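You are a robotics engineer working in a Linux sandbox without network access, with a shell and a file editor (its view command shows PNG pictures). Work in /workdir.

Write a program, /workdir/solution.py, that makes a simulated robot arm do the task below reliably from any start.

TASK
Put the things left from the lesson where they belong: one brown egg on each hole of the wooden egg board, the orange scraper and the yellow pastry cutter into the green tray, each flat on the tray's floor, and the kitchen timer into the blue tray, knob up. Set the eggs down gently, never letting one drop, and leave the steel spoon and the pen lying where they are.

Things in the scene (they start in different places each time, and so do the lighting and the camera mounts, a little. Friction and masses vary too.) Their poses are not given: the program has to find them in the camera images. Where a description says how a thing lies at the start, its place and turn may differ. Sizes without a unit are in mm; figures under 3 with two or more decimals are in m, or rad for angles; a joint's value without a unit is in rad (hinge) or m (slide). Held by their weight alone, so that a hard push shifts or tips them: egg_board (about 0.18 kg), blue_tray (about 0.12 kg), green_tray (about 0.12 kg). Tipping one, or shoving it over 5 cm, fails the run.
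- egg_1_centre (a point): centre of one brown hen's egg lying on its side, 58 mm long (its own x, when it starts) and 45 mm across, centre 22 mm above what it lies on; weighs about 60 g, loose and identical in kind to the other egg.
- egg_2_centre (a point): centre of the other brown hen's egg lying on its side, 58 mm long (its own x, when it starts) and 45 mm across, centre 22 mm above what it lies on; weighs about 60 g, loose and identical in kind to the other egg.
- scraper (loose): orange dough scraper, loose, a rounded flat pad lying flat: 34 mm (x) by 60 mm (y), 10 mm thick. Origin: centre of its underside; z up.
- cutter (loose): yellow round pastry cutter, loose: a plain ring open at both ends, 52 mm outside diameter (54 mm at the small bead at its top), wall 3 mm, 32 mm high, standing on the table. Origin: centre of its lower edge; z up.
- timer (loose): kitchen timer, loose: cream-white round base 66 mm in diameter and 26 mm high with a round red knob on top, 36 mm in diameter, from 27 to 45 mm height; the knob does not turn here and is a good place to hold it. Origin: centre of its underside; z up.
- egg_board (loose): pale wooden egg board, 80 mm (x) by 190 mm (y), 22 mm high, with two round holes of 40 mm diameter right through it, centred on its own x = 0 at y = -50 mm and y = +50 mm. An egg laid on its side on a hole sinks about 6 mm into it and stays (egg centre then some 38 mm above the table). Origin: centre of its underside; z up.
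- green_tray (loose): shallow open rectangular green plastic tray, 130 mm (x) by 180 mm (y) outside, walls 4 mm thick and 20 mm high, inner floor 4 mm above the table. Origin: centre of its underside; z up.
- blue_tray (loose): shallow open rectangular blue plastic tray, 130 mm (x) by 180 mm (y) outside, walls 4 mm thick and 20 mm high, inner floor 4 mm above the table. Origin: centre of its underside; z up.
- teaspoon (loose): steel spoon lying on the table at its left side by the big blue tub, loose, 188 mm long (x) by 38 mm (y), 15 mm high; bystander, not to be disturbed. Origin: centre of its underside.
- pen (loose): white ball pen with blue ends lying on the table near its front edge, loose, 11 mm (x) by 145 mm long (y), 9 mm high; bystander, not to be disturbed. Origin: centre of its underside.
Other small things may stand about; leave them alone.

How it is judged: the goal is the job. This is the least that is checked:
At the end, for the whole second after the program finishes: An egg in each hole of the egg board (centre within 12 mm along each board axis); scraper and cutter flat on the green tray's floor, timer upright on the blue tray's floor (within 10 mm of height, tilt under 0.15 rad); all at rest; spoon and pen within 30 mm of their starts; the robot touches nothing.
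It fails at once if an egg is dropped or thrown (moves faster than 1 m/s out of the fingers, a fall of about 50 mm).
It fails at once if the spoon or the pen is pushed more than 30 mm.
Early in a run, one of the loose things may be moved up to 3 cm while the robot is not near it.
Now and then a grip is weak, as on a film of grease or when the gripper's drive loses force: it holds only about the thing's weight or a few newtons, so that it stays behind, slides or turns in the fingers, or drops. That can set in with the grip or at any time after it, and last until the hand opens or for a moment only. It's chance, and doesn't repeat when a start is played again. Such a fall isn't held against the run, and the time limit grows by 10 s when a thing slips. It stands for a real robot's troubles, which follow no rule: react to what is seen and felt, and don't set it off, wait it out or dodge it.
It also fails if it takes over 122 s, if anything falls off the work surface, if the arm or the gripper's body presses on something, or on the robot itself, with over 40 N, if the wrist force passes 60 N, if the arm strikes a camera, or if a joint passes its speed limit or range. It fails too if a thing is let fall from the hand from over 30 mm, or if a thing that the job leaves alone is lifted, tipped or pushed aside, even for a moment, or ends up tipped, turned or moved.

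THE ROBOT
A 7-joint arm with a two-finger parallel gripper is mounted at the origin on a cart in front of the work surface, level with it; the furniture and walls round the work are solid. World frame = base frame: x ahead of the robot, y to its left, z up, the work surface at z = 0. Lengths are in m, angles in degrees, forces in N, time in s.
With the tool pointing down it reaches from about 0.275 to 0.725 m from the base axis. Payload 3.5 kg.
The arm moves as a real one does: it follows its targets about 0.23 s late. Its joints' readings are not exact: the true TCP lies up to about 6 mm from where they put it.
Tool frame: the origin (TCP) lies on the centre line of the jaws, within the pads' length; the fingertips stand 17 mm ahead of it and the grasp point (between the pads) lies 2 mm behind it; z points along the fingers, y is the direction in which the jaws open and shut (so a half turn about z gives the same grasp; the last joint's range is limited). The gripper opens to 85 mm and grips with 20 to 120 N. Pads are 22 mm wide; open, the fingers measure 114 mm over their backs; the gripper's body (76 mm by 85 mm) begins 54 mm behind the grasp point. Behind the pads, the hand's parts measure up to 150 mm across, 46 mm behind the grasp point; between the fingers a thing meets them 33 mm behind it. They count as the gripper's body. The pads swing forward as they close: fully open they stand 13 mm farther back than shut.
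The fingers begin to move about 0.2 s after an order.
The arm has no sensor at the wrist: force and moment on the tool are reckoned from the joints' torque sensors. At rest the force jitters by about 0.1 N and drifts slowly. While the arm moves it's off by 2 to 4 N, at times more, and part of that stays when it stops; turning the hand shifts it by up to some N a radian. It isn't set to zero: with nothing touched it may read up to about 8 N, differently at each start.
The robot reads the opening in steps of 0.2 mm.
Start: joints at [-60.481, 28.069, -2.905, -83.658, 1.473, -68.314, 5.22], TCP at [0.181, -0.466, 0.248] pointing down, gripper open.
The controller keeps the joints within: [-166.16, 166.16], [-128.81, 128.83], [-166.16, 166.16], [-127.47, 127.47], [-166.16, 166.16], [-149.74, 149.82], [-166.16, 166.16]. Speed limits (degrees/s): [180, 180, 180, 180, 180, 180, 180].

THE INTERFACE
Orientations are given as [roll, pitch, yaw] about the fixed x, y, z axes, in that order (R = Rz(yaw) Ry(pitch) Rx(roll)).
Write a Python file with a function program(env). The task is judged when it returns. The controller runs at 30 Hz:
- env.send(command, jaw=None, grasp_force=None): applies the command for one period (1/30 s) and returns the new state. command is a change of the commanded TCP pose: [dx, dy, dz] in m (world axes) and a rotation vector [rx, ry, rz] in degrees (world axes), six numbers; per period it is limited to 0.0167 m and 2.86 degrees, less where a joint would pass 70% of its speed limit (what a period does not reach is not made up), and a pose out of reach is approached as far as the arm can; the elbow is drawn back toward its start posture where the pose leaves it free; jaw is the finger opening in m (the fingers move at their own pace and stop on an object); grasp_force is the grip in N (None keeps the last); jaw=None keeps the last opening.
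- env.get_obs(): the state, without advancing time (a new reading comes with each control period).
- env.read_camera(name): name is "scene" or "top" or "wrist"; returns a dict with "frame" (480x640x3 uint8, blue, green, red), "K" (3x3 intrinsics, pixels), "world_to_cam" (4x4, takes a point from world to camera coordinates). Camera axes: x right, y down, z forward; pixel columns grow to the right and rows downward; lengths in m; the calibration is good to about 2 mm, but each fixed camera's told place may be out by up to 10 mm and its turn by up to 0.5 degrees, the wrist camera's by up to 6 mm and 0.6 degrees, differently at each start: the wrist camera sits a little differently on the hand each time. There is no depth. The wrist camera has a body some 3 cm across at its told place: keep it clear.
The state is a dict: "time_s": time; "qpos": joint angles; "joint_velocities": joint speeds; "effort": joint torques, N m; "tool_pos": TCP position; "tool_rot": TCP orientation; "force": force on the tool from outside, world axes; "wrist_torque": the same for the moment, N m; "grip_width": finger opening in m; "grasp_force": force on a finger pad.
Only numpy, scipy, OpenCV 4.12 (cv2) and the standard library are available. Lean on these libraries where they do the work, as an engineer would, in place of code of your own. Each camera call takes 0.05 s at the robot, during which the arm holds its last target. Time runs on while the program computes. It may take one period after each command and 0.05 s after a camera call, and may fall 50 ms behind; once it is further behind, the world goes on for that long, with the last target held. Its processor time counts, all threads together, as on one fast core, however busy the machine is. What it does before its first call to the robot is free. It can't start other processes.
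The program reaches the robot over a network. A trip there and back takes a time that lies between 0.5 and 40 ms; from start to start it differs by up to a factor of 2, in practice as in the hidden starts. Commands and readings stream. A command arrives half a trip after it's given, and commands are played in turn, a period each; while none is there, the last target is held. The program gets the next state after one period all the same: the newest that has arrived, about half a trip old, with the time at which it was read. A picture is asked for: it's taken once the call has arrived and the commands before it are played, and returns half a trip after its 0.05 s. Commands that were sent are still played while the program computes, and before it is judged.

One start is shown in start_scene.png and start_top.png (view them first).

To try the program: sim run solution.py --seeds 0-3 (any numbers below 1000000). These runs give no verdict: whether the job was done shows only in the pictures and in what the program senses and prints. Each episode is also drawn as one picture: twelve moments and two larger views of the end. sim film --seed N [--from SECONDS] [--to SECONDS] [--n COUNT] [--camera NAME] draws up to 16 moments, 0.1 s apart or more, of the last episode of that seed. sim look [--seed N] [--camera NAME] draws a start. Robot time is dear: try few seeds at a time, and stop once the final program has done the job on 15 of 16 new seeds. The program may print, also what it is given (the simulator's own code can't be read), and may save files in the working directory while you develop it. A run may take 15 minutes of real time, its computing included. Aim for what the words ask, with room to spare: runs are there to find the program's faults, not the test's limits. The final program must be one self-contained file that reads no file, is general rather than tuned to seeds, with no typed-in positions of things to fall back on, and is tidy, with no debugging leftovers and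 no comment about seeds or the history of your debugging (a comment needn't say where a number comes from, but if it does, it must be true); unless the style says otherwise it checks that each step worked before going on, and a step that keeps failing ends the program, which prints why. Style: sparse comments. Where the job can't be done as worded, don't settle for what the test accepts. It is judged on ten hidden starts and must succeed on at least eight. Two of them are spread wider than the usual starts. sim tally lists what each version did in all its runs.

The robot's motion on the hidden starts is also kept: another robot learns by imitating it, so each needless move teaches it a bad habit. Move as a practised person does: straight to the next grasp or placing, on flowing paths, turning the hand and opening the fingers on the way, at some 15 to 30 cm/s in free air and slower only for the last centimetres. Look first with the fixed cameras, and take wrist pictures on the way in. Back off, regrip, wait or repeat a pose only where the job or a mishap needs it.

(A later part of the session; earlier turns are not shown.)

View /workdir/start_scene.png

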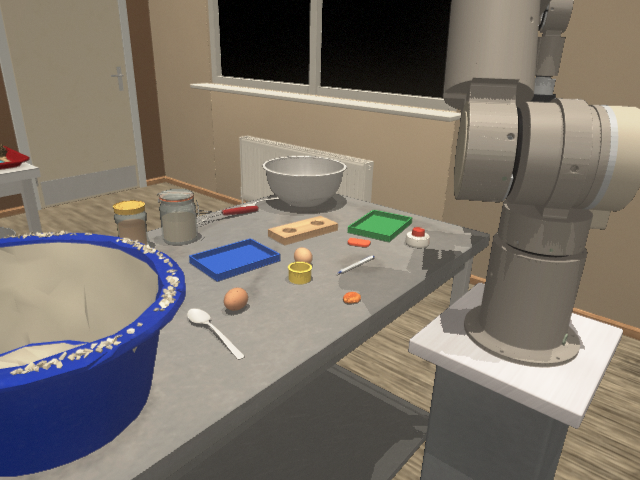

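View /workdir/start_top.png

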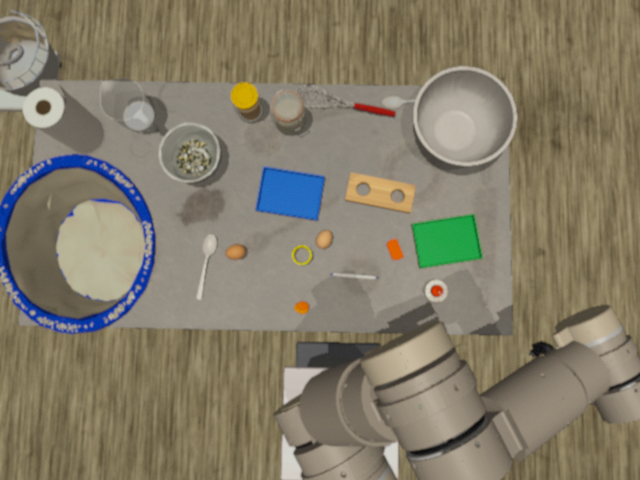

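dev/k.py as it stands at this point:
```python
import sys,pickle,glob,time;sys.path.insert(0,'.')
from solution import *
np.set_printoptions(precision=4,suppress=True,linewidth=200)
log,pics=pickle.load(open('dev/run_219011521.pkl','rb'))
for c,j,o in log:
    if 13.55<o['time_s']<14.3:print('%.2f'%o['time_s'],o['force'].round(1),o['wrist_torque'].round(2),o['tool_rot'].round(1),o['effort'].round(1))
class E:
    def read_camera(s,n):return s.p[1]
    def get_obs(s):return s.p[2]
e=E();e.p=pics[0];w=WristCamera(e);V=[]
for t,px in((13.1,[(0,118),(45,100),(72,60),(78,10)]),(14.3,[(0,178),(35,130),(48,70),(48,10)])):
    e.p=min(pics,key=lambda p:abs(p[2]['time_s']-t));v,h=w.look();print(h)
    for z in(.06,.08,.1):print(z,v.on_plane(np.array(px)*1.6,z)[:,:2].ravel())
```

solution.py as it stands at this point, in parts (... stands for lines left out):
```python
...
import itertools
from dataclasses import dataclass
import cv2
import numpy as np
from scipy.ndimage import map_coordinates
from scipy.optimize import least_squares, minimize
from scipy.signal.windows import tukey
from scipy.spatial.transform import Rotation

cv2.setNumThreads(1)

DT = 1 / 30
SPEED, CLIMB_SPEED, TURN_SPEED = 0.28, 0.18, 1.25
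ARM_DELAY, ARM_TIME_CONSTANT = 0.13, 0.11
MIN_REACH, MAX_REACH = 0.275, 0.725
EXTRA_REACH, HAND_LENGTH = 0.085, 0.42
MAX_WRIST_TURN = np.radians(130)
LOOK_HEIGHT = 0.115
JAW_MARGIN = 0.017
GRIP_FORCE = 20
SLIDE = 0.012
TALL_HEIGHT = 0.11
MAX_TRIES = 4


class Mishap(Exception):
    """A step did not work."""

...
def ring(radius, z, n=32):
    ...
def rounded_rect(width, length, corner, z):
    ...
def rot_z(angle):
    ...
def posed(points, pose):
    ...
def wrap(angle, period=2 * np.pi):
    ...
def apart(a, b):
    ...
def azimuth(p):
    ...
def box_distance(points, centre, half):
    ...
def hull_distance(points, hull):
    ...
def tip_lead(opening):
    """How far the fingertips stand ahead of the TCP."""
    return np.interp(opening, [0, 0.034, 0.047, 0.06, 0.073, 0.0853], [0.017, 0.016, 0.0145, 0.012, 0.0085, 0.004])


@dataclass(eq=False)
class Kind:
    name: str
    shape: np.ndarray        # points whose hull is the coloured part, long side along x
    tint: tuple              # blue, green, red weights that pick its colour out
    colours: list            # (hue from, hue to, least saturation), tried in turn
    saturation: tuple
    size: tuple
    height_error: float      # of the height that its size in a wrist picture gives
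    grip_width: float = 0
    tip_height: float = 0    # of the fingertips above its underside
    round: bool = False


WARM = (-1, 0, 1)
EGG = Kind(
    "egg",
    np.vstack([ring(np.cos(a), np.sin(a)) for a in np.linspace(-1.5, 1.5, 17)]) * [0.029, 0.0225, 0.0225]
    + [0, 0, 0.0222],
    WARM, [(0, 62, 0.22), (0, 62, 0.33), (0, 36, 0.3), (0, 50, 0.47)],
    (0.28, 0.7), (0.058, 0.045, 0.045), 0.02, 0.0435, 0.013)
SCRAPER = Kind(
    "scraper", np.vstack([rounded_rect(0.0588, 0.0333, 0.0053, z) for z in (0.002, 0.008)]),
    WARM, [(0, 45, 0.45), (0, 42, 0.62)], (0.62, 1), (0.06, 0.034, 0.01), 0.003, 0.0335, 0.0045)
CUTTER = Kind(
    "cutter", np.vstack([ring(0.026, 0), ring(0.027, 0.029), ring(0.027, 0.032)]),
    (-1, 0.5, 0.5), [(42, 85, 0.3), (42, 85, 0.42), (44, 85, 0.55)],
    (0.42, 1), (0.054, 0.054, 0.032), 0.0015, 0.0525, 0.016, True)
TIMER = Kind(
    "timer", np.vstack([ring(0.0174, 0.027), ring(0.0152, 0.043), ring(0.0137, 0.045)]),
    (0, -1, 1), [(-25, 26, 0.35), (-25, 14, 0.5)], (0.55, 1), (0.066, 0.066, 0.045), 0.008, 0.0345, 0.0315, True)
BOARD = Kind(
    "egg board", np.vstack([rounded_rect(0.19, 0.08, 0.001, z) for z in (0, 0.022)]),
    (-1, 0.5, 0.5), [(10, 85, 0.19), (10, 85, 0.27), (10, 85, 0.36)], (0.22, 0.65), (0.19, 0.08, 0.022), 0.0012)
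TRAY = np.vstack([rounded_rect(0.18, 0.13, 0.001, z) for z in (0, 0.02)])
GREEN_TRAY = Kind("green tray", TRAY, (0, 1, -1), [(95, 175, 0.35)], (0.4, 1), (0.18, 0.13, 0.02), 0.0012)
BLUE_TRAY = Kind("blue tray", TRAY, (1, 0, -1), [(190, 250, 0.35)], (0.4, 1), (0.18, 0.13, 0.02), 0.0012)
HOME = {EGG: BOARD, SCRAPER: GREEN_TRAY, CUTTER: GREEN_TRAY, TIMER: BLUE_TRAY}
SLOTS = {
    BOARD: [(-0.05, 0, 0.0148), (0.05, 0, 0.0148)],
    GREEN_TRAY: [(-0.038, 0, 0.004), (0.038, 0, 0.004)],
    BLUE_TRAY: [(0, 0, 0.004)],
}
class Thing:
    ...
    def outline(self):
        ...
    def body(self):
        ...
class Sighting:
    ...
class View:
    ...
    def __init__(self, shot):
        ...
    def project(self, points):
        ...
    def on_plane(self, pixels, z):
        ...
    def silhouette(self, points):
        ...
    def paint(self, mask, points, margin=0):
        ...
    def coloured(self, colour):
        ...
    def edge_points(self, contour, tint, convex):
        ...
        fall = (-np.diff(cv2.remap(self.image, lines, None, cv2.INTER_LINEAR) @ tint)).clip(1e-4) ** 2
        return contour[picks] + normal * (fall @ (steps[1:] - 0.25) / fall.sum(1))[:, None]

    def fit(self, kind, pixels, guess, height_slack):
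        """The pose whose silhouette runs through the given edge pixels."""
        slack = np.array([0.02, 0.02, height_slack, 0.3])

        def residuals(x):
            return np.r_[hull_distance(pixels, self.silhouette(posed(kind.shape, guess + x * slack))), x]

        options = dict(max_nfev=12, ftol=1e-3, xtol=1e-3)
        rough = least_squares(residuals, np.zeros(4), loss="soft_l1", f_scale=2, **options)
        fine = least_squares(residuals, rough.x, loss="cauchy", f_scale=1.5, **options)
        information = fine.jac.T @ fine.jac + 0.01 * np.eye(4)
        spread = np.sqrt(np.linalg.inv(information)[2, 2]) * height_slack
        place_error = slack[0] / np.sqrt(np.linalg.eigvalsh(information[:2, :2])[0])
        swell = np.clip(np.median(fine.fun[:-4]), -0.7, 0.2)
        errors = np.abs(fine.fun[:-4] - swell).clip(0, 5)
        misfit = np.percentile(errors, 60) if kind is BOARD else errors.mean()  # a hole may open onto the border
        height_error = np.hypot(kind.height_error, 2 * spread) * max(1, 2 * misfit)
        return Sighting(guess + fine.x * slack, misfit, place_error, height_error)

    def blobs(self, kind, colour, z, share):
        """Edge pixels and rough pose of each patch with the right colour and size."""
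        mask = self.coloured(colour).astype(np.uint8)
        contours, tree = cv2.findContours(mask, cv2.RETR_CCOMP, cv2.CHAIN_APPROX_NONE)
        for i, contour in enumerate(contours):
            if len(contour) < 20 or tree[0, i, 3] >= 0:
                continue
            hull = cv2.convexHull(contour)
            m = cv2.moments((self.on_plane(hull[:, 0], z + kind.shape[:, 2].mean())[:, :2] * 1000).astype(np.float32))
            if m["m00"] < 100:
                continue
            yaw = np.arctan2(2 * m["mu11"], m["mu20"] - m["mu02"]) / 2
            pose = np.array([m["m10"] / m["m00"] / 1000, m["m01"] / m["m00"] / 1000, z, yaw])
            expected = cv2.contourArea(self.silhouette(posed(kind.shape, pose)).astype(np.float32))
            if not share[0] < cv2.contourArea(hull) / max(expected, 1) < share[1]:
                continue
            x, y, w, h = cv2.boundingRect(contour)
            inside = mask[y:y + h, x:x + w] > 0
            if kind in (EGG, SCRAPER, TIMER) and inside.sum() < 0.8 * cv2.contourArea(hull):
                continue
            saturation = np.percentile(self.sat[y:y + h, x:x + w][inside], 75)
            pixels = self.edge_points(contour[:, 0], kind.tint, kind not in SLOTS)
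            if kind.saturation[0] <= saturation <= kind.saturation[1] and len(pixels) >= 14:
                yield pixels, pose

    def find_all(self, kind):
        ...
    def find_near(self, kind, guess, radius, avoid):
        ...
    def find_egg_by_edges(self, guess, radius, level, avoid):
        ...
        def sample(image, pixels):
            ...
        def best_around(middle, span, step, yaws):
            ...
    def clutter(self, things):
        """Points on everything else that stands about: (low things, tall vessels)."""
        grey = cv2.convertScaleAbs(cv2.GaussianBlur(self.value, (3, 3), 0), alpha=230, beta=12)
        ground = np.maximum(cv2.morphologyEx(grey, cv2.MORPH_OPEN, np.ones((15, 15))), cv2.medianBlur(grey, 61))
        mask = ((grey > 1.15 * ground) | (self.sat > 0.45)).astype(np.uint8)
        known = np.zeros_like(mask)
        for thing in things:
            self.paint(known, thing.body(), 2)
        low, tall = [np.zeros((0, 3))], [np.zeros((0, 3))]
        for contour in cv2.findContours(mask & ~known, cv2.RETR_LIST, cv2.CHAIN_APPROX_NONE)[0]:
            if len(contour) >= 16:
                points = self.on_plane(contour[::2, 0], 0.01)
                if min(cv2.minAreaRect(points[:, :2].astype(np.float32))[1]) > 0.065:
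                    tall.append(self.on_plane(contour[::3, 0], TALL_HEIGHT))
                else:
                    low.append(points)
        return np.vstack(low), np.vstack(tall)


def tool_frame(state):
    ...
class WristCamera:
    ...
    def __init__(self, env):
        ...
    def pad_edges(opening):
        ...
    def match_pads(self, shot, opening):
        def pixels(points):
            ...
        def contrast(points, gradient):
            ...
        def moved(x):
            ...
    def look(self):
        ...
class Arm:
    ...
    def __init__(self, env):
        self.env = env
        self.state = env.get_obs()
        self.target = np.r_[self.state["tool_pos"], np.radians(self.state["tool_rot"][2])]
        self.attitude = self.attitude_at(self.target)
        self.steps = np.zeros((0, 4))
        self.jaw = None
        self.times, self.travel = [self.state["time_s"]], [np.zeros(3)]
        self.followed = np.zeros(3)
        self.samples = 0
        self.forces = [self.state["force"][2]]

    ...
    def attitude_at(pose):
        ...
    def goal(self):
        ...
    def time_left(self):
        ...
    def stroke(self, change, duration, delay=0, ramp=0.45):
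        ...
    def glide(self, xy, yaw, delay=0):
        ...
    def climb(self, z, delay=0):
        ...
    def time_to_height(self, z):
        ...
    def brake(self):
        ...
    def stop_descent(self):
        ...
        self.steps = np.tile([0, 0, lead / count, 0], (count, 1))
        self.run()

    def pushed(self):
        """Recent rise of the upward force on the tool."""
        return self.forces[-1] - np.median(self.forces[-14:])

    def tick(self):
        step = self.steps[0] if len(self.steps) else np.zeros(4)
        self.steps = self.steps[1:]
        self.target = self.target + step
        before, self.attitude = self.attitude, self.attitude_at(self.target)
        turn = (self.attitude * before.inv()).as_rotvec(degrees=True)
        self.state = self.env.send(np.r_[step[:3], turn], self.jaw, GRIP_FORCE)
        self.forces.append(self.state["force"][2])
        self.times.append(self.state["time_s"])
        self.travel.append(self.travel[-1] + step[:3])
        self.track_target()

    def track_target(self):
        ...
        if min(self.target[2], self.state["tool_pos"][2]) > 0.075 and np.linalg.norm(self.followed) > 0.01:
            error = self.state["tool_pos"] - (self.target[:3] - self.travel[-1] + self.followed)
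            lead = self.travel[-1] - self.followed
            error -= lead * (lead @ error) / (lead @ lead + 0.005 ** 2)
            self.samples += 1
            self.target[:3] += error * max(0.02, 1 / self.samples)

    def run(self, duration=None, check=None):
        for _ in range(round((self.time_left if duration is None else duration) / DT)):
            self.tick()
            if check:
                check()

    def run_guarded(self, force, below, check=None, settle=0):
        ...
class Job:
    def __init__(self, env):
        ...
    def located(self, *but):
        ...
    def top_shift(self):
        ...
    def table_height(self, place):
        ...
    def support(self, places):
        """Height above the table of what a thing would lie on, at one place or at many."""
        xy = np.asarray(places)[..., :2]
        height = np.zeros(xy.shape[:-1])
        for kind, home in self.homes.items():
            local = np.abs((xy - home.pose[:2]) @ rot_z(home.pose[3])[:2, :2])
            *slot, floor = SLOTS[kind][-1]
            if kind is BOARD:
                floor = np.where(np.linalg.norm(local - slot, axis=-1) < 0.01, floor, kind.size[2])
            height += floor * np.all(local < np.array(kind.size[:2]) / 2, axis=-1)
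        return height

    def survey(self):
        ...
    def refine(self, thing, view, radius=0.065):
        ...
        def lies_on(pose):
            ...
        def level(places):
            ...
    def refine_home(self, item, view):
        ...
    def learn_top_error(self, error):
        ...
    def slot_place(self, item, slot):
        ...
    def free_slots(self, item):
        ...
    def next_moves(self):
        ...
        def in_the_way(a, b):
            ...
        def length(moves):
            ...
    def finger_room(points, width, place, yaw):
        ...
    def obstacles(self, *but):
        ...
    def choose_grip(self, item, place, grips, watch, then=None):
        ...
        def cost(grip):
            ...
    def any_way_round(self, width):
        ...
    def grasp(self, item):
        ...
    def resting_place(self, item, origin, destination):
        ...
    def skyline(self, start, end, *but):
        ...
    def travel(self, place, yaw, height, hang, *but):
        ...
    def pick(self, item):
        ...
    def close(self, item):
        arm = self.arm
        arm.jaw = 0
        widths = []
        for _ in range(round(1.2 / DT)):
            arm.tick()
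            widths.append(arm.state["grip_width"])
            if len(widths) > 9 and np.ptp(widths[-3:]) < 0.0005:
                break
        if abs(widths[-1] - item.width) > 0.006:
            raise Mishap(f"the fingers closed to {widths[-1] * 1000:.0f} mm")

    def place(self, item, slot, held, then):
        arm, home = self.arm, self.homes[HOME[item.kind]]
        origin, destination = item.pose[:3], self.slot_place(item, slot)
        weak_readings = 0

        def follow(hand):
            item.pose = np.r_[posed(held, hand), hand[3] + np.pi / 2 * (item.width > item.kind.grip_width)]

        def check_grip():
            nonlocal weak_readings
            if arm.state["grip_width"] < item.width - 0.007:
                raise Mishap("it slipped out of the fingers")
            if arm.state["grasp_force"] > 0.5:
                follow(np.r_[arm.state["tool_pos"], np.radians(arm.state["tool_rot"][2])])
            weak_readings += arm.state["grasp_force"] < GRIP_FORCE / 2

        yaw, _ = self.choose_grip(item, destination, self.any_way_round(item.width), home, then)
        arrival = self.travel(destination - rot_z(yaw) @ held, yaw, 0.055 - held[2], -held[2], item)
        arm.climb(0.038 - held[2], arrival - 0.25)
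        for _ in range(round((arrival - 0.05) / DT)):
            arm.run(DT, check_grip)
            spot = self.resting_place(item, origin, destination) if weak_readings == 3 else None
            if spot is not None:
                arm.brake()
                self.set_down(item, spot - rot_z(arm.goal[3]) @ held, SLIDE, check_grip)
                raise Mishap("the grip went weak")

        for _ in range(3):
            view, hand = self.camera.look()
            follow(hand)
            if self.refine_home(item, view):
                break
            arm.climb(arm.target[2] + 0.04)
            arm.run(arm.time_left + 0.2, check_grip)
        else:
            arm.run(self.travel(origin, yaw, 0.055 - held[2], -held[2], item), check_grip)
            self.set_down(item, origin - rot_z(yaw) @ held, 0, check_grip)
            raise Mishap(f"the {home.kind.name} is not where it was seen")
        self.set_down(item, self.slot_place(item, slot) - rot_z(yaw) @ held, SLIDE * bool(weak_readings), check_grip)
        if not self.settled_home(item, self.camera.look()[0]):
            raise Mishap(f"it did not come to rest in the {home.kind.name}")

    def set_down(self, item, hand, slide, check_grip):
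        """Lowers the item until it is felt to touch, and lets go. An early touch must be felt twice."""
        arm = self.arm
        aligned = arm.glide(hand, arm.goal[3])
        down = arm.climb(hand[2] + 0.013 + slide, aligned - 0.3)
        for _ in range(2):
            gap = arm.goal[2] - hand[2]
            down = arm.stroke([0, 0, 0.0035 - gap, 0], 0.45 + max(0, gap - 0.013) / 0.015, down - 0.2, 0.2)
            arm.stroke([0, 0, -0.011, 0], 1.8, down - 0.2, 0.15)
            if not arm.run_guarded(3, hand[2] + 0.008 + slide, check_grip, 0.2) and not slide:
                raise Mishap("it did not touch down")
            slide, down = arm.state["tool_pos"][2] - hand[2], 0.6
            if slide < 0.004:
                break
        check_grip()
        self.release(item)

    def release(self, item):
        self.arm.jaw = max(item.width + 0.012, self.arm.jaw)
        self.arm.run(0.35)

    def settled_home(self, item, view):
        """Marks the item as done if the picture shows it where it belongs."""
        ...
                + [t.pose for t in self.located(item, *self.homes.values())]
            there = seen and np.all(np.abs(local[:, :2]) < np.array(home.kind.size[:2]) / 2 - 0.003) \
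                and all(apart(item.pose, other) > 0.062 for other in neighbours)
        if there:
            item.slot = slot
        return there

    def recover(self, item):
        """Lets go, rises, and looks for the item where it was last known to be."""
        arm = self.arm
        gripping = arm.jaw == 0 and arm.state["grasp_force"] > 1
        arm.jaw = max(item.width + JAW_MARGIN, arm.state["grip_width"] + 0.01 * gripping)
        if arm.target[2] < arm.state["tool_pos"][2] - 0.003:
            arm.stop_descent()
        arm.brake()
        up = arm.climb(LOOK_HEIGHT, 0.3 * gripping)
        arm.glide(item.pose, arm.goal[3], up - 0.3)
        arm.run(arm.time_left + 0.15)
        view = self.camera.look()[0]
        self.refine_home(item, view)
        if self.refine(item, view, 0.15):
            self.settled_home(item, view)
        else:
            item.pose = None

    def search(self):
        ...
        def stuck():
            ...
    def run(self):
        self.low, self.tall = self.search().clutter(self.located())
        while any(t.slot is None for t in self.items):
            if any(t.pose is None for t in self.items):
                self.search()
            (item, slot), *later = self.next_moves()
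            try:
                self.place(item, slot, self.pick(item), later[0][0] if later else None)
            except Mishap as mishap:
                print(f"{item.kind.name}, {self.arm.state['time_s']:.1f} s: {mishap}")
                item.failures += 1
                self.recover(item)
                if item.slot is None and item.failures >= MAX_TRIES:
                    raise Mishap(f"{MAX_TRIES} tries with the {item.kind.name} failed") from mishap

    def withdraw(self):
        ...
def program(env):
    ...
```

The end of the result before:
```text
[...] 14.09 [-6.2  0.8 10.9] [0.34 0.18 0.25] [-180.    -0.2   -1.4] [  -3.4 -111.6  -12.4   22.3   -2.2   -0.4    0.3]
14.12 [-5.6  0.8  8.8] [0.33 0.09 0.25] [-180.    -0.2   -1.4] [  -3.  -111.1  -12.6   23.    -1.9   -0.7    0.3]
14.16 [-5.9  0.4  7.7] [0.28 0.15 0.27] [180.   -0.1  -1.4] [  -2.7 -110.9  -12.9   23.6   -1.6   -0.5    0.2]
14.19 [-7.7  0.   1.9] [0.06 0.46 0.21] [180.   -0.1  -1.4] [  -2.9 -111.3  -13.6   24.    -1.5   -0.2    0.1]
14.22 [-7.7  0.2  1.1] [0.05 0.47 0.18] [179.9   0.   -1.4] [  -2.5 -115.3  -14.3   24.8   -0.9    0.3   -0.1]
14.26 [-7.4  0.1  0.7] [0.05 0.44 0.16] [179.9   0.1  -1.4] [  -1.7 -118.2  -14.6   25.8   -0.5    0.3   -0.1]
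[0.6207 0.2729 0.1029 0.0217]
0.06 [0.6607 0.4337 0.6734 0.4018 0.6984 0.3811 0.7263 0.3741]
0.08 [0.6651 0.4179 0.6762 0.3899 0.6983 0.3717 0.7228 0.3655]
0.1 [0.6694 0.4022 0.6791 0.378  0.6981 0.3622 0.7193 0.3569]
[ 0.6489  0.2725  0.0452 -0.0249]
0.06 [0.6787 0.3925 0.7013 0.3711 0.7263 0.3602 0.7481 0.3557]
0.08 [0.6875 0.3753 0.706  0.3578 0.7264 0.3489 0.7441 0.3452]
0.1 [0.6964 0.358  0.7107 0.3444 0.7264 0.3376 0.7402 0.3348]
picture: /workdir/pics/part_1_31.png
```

```bash
cd /workdir; python3 - <<'E'
s=open('solution.py').read()
def R(a,b):
    global s
    assert a in s,a
    s=s.replace(a,b)
def B(a,b,new):
    global s
    i=s.index(a);j=s.index(b,i);s=s[:i]+new+s[j:]
# arm reference
R("ARM_DELAY, ARM_TIME_CONSTANT = 0.13, 0.11\n","START_TARGET = (0.181, -0.466, 0.248)  # of the controller; the arm rests a little off it\n")
R('np.r_[self.state["tool_pos"], np.radians(self.state["tool_rot"][2])]\n        self.attitude','np.r_[START_TARGET, np.radians(self.state["tool_rot"][2])]\n        self.resync()\n        self.attitude')
B("        self.times, self.travel","        self.forces = [","")
B("        self.times.append(","    def run(self, duration",'''
    def resync(self):
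        """At rest: takes up any part of the commands that the controller left out."""
        if np.linalg.norm(self.state["tool_pos"] - self.target[:3]) > 0.005:
            self.target[:3] = self.state["tool_pos"]

''')
R("        if abs(widths[-1] - item.width)","        arm.resync()\n        if abs(widths[-1] - item.width)")
R("0.0335, 0.0045)","0.0335, 0.004)");R("0.0345, 0.0315","0.0345, 0.031");R("0.0435, 0.013)","0.0435, 0.012)")
# board with holes
B("        def residuals(x):","        fine = least",'''        def residuals(x):
            pose = guess + x * slack
            outside = hull_distance(pixels, self.silhouette(posed(kind.shape, pose)))
            for rims in HOLES if kind is BOARD else []:
                through = np.maximum(*(hull_distance(pixels, self.silhouette(posed(rim, pose))) for rim in rims))
                outside = np.maximum(outside, -through)
            return np.r_[outside, x]

        options = dict(max_nfev=12, ftol=1e-3, xtol=1e-3)
        rough = least_squares(residuals, np.zeros(4), loss="soft_l1", f_scale=2, **options).x
        if kind is BOARD:  # with its ends out of sight, only the holes fix it lengthwise
            shifted = rough + np.outer(np.linspace(-2, 2, 13), np.r_[rot_z(guess[3])[:, 0], 0])
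            rough = min(shifted, key=lambda x: np.abs(residuals(x)).clip(0, 15).sum())
''')
R("least_squares(residuals, rough.x,","least_squares(residuals, rough,")
R("""        errors = np.abs(fine.fun[:-4] - swell).clip(0, 5)
        misfit = np.percentile(errors, 60) if kind is BOARD else errors.mean()  # a hole may open onto the border
""","""        misfit = np.abs(fine.fun[:-4] - swell).clip(0, 5).mean()
""")
R("TRAY = np.vstack","HOLES = [[ring(0.02, z, 24) + [x, 0, 0] for z in (0, 0.022)] for x in (-0.05, 0.05)]\nTRAY = np.vstack")
R("""            if kind.saturation[0] <=""","""            if kind is BOARD:
                holes = [contours[j][:, 0] for j in np.flatnonzero(tree[0, :, 3] == i) if len(contours[j]) > 60]
                pixels = np.vstack([pixels] + [self.edge_points(hole, kind.tint, False)[::4] for hole in holes])
            if kind.saturation[0] <=""")
R("""        known = np.zeros_like(mask)
""","""        known = np.zeros_like(mask)
""")
R("""        for contour in cv2.findContours(mask & ~known,""","""        mask = cv2.erode(cv2.dilate(mask & ~known, np.ones((7, 7))), np.ones((5, 5)))
        for contour in cv2.findContours(mask,""")
R("if len(contour) >= 16:","if len(contour) >= 24:");R("[1]) > 0.065:","[1]) > 0.07:")
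B("    def set_down","    def release",'''    def set_down(self, item, hand, weak, check_grip):
        """Lowers the item until it is felt to touch and lets go; True if that was at the expected height.

        In a weak grip it may hang low, and slides back up without being felt.
        """
        arm = self.arm
        margin = 0.012 if weak else 0.005 if item.kind is EGG else 0
        overtravel = 0.0015 if weak else 0.0075
        aligned = arm.glide(hand, arm.goal[3])
        down = arm.climb(hand[2] + 0.013 + margin, aligned - 0.3)
        for _ in range(4):
            gap = arm.goal[2] - hand[2]
            down = arm.stroke([0, 0, 0.0035 - gap, 0], 0.45 + max(0, gap - 0.013) / 0.018, down - 0.2, 0.2)
            arm.stroke([0, 0, -0.0035 - overtravel, 0], (0.0035 + overtravel) / CREEP_SPEED, down - 0.2, 0.15)
            touched = arm.run_guarded(3, hand[2] + 0.008 + margin, check_grip, 0.2)
            early = arm.state["tool_pos"][2] > hand[2] + 0.0045
            if not early or arm.contact_lasts(check_grip):
                break
            down = 0
        self.release(item)
        return touched and not early

''')
R("    def tick(self):",'''    def contact_lasts(self, check):
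        before = np.median(self.forces[-20:])
        self.run(0.15, check)
        return min(self.forces[-2:]) > before + 4

    def tick(self):''')
R("SLIDE = 0.012\n","");R("SPEED, CLIMB_SPEED, TURN_SPEED = 0.28, 0.18, 1.25","SPEED, CLIMB_SPEED, CREEP_SPEED, TURN_SPEED = 0.28, 0.18, 0.006, 1.25")
R("@ held, SLIDE, check_grip)","@ held, True, check_grip)");R("@ held, 0, check_grip)","@ held, weak_readings > 0, check_grip)")
B("        self.set_down(item, self.slot_place","    def set_down",'''        as_expected = self.set_down(item, self.slot_place(item, slot) - rot_z(yaw) @ held, weak_readings > 0, check_grip)
        if not (as_expected and self.settled_home(item, self.camera.look()[0])) and not self.look_from_above(item):
            raise Mishap(f"it did not come to rest in the {home.kind.name}")

''')
R('''    def recover(self, item):
        """Lets go, rises, and looks for the item where it was last known to be."""''','''    def look_from_above(self, item):
        """Lets go, rises and looks for the item where it was last known to be; True if it is where it belongs."""''')
R("""            self.settled_home(item, view)
        else:
            item.pose = None
""","""            return self.settled_home(item, view)
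        item.pose = None
        return False
""")
R("""                self.recover(item)
""","""                if item.pose is not None:
                    self.look_from_above(item)
""")
open('solution.py','w').write(s)
E
cat > dev/k.py <<'E'
import sys,pickle,glob,time;sys.path.insert(0,'.')
from solution import *
np.set_printoptions(precision=1,suppress=True,linewidth=200)
class E:
    def read_camera(s,n):return s.p[1]
    def get_obs(s):return s.p[2]
rng=np.random.default_rng(0)
for f in sorted(glob.glob('dev/run_*')):
    log,pics=pickle.load(open(f,'rb'));e=E();e.p=pics[0];w=WristCamera(e);T=View(pics[1][1]);eggs=[]
    for p in pics[2:]:
        if p[0]!='wrist' or p[2]['grasp_force']<5:continue
        wd=p[2]['grip_width'];e.p=p;v,h=w.look()
        G={k:T.find_all(k)[0].pose for k in SLOTS};K=min(G,key=lambda k:apart(G[k],h));g=G[K]
        k=EGG if K is BOARD else TIMER if K is BLUE_TRAY else CUTTER if wd>.045 else SCRAPER
        v.paint(v.hidden,Thing(k,h-[0,0,k.tip_height+tip_lead(wd),0]).body(),5)
        for q in eggs:v.paint(v.hidden,q.body(),5)
        t=time.time();R=[v.find_near(K,g+np.r_[.03*np.cos(a),.03*np.sin(a),0,rng.normal()*.05],.075,[]) for a in np.arange(8)*.785];t=(time.time()-t)/8
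        ok=[r for r in R if r];P=np.array([r.pose for r in ok])
        if K is BOARD or len(ok)<8 or np.ptp(P[:,:2],axis=0).max()>.002:print(f[8:],'%.1f'%p[2]['time_s'],K.name,len(ok),ok and (np.ptp(P[:,:3],axis=0)*1e3,(P.mean(0)-g)[:3]*1e3,'%.2f %.3f'%(max(r.misfit for r in ok),t)))
        if K is BOARD and ok:eggs=[Thing(EGG,np.r_[min(posed(SLOTS[K],P[0]),key=lambda x:apart(x,h)),h[3]])]
E
OMP_NUM_THREADS=1 OPENBLAS_NUM_THREADS=1 python3 dev/k.py;python3 dev/off.py 2>&1| grep '!!!\|Err'
```

View /workdir/dev/m.png

```text
215669667.pkl 13.2 egg board 4 (array([0., 0., 0.]), array([-7.2, -7.4, -1.2]), '0.53 0.051')
215669667.pkl 33.5 egg board 8 (array([0.3, 1.7, 2.2]), array([-7.7, -7.3,  0.9]), '0.93 0.031')
215669667.pkl 38.5 egg board 8 (array([0., 0., 0.]), array([-8.4, -6.6,  0.4]), '0.51 0.023')
216017617.pkl 20.8 egg board 6 (array([0., 0., 0.]), array([-2.6, -4.7, -0.2]), '0.51 0.035')
216017617.pkl 25.7 egg board 8 (array([0., 0., 0.]), array([-1.2, -6. ,  0.2]), '0.32 0.023')
216034447.pkl 13.1 egg board 4 (array([0., 0., 0.]), array([-7.2, -7.4, -1.2]), '0.56 0.048')
216034447.pkl 30.1 egg board 8 (array([0.6, 0.9, 3.7]), array([-8.4, -7.5,  0.2]), '0.90 0.028')
216038162.pkl 4.8 egg board 8 (array([0., 0., 0.]), array([20.9,  5.8,  0. ]), '0.53 0.024')
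216038162.pkl 16.5 egg board 0 []
216049992.pkl 10.6 egg board 4 (array([0., 0., 0.]), array([ 4.8, -6.6, -2.6]), '0.19 0.048')
216049992.pkl 26.1 egg board 8 (array([0., 0., 0.]), array([ 5.1, -7.8,  0.8]), '0.14 0.023')
217562797.pkl 23.4 egg board 6 (array([0., 0., 0.]), array([ 7.6,  7.6, -0. ]), '0.22 0.037')
217562797.pkl 28.7 egg board 6 (array([0., 0., 0.]), array([ 6. ,  8.1, -0.1]), '0.18 0.039')
217572536.pkl 25.7 egg board 6 (array([0., 0., 0.]), array([ -8. , -11.4,   0.1]), '0.49 0.034')
217572536.pkl 31.2 egg board 6 (array([0., 0., 0.]), array([ -9. , -12.3,   1. ]), '0.18 0.034')
217572750.pkl 10.7 egg board 6 (array([0., 0., 0.]), array([2.2, 4.3, 0.6]), '0.43 0.036')
217572750.pkl 16.6 egg board 6 (array([0., 0., 0.]), array([1.4, 6.5, 0.3]), '0.28 0.035')
217590041.pkl 10.2 egg board 7 (array([0.1, 0. , 0.2]), array([4.9, 0.9, 1.2]), '1.58 0.043')
217590041.pkl 21.9 egg board 7 (array([0., 0., 0.]), array([4.1, 1.1, 1.3]), '0.10 0.031')
217879992.pkl 29.2 egg board 8 (array([0., 0., 0.]), array([28.2,  9.1,  1.6]), '0.41 0.020')
217879992.pkl 50.2 egg board 8 (array([0., 0., 0.]), array([27.5, 12. ,  1.5]), '0.75 0.021')
217881559.pkl 9.9 egg board 6 (array([ 0.6,  3. , 11.1]), array([-10. ,  -6.8,  -0. ]), '1.50 0.037')
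217881559.pkl 20.5 egg board 8 (array([0.1, 0.3, 1.5]), array([-7.7, -3.4,  0.5]), '0.72 0.022')
217921336.pkl 8.8 egg board 8 (array([0., 0., 0.]), array([  5. , -20.8,   0.4]), '0.96 0.085')
217921336.pkl 19.4 egg board 8 (array([0., 0., 0.]), array([  3.3, -20.4,   0.3]), '0.60 0.021')
218955905.pkl 4.7 egg board 6 (array([0.1, 0.3, 0.4]), array([1.7, 1.3, 0.3]), '1.77 0.043')
218955905.pkl 39.5 egg board 2 (array([0., 0., 0.]), array([ 0.3,  3.2, -0.7]), '1.71 0.080')
219004124.pkl 18.5 egg board 7 (array([0.9, 1.1, 4.8]), array([  3.1, -19.6,   1.6]), '1.23 0.063')
219004124.pkl 24.0 egg board 7 (array([0.1, 0.2, 0.7]), array([  0.9, -20.1,  -1.2]), '1.08 0.073')
219011521.pkl 5.9 egg board 8 (array([0., 0., 0.]), array([-9.9, -7. ,  1.4]), '0.41 0.022')
219011521.pkl 13.1 egg board 8 (array([0., 0., 0.]), array([-10.3,  -7.7,  -0.9]), '0.37 0.022')
219011521.pkl 24.9 green tray 6 (array([0., 0., 0.]), array([-9.7, -8.2, -1.2]), '1.19 0.009')
46  egg[0.13, 0.14] scrap[]!!! cutte[0.2] timer[0.19] egg b[0.15] green[0.15] blue [0.15] 0.07
TypeError: View.find_near() missing 1 required positional argument: 'avoid'
```

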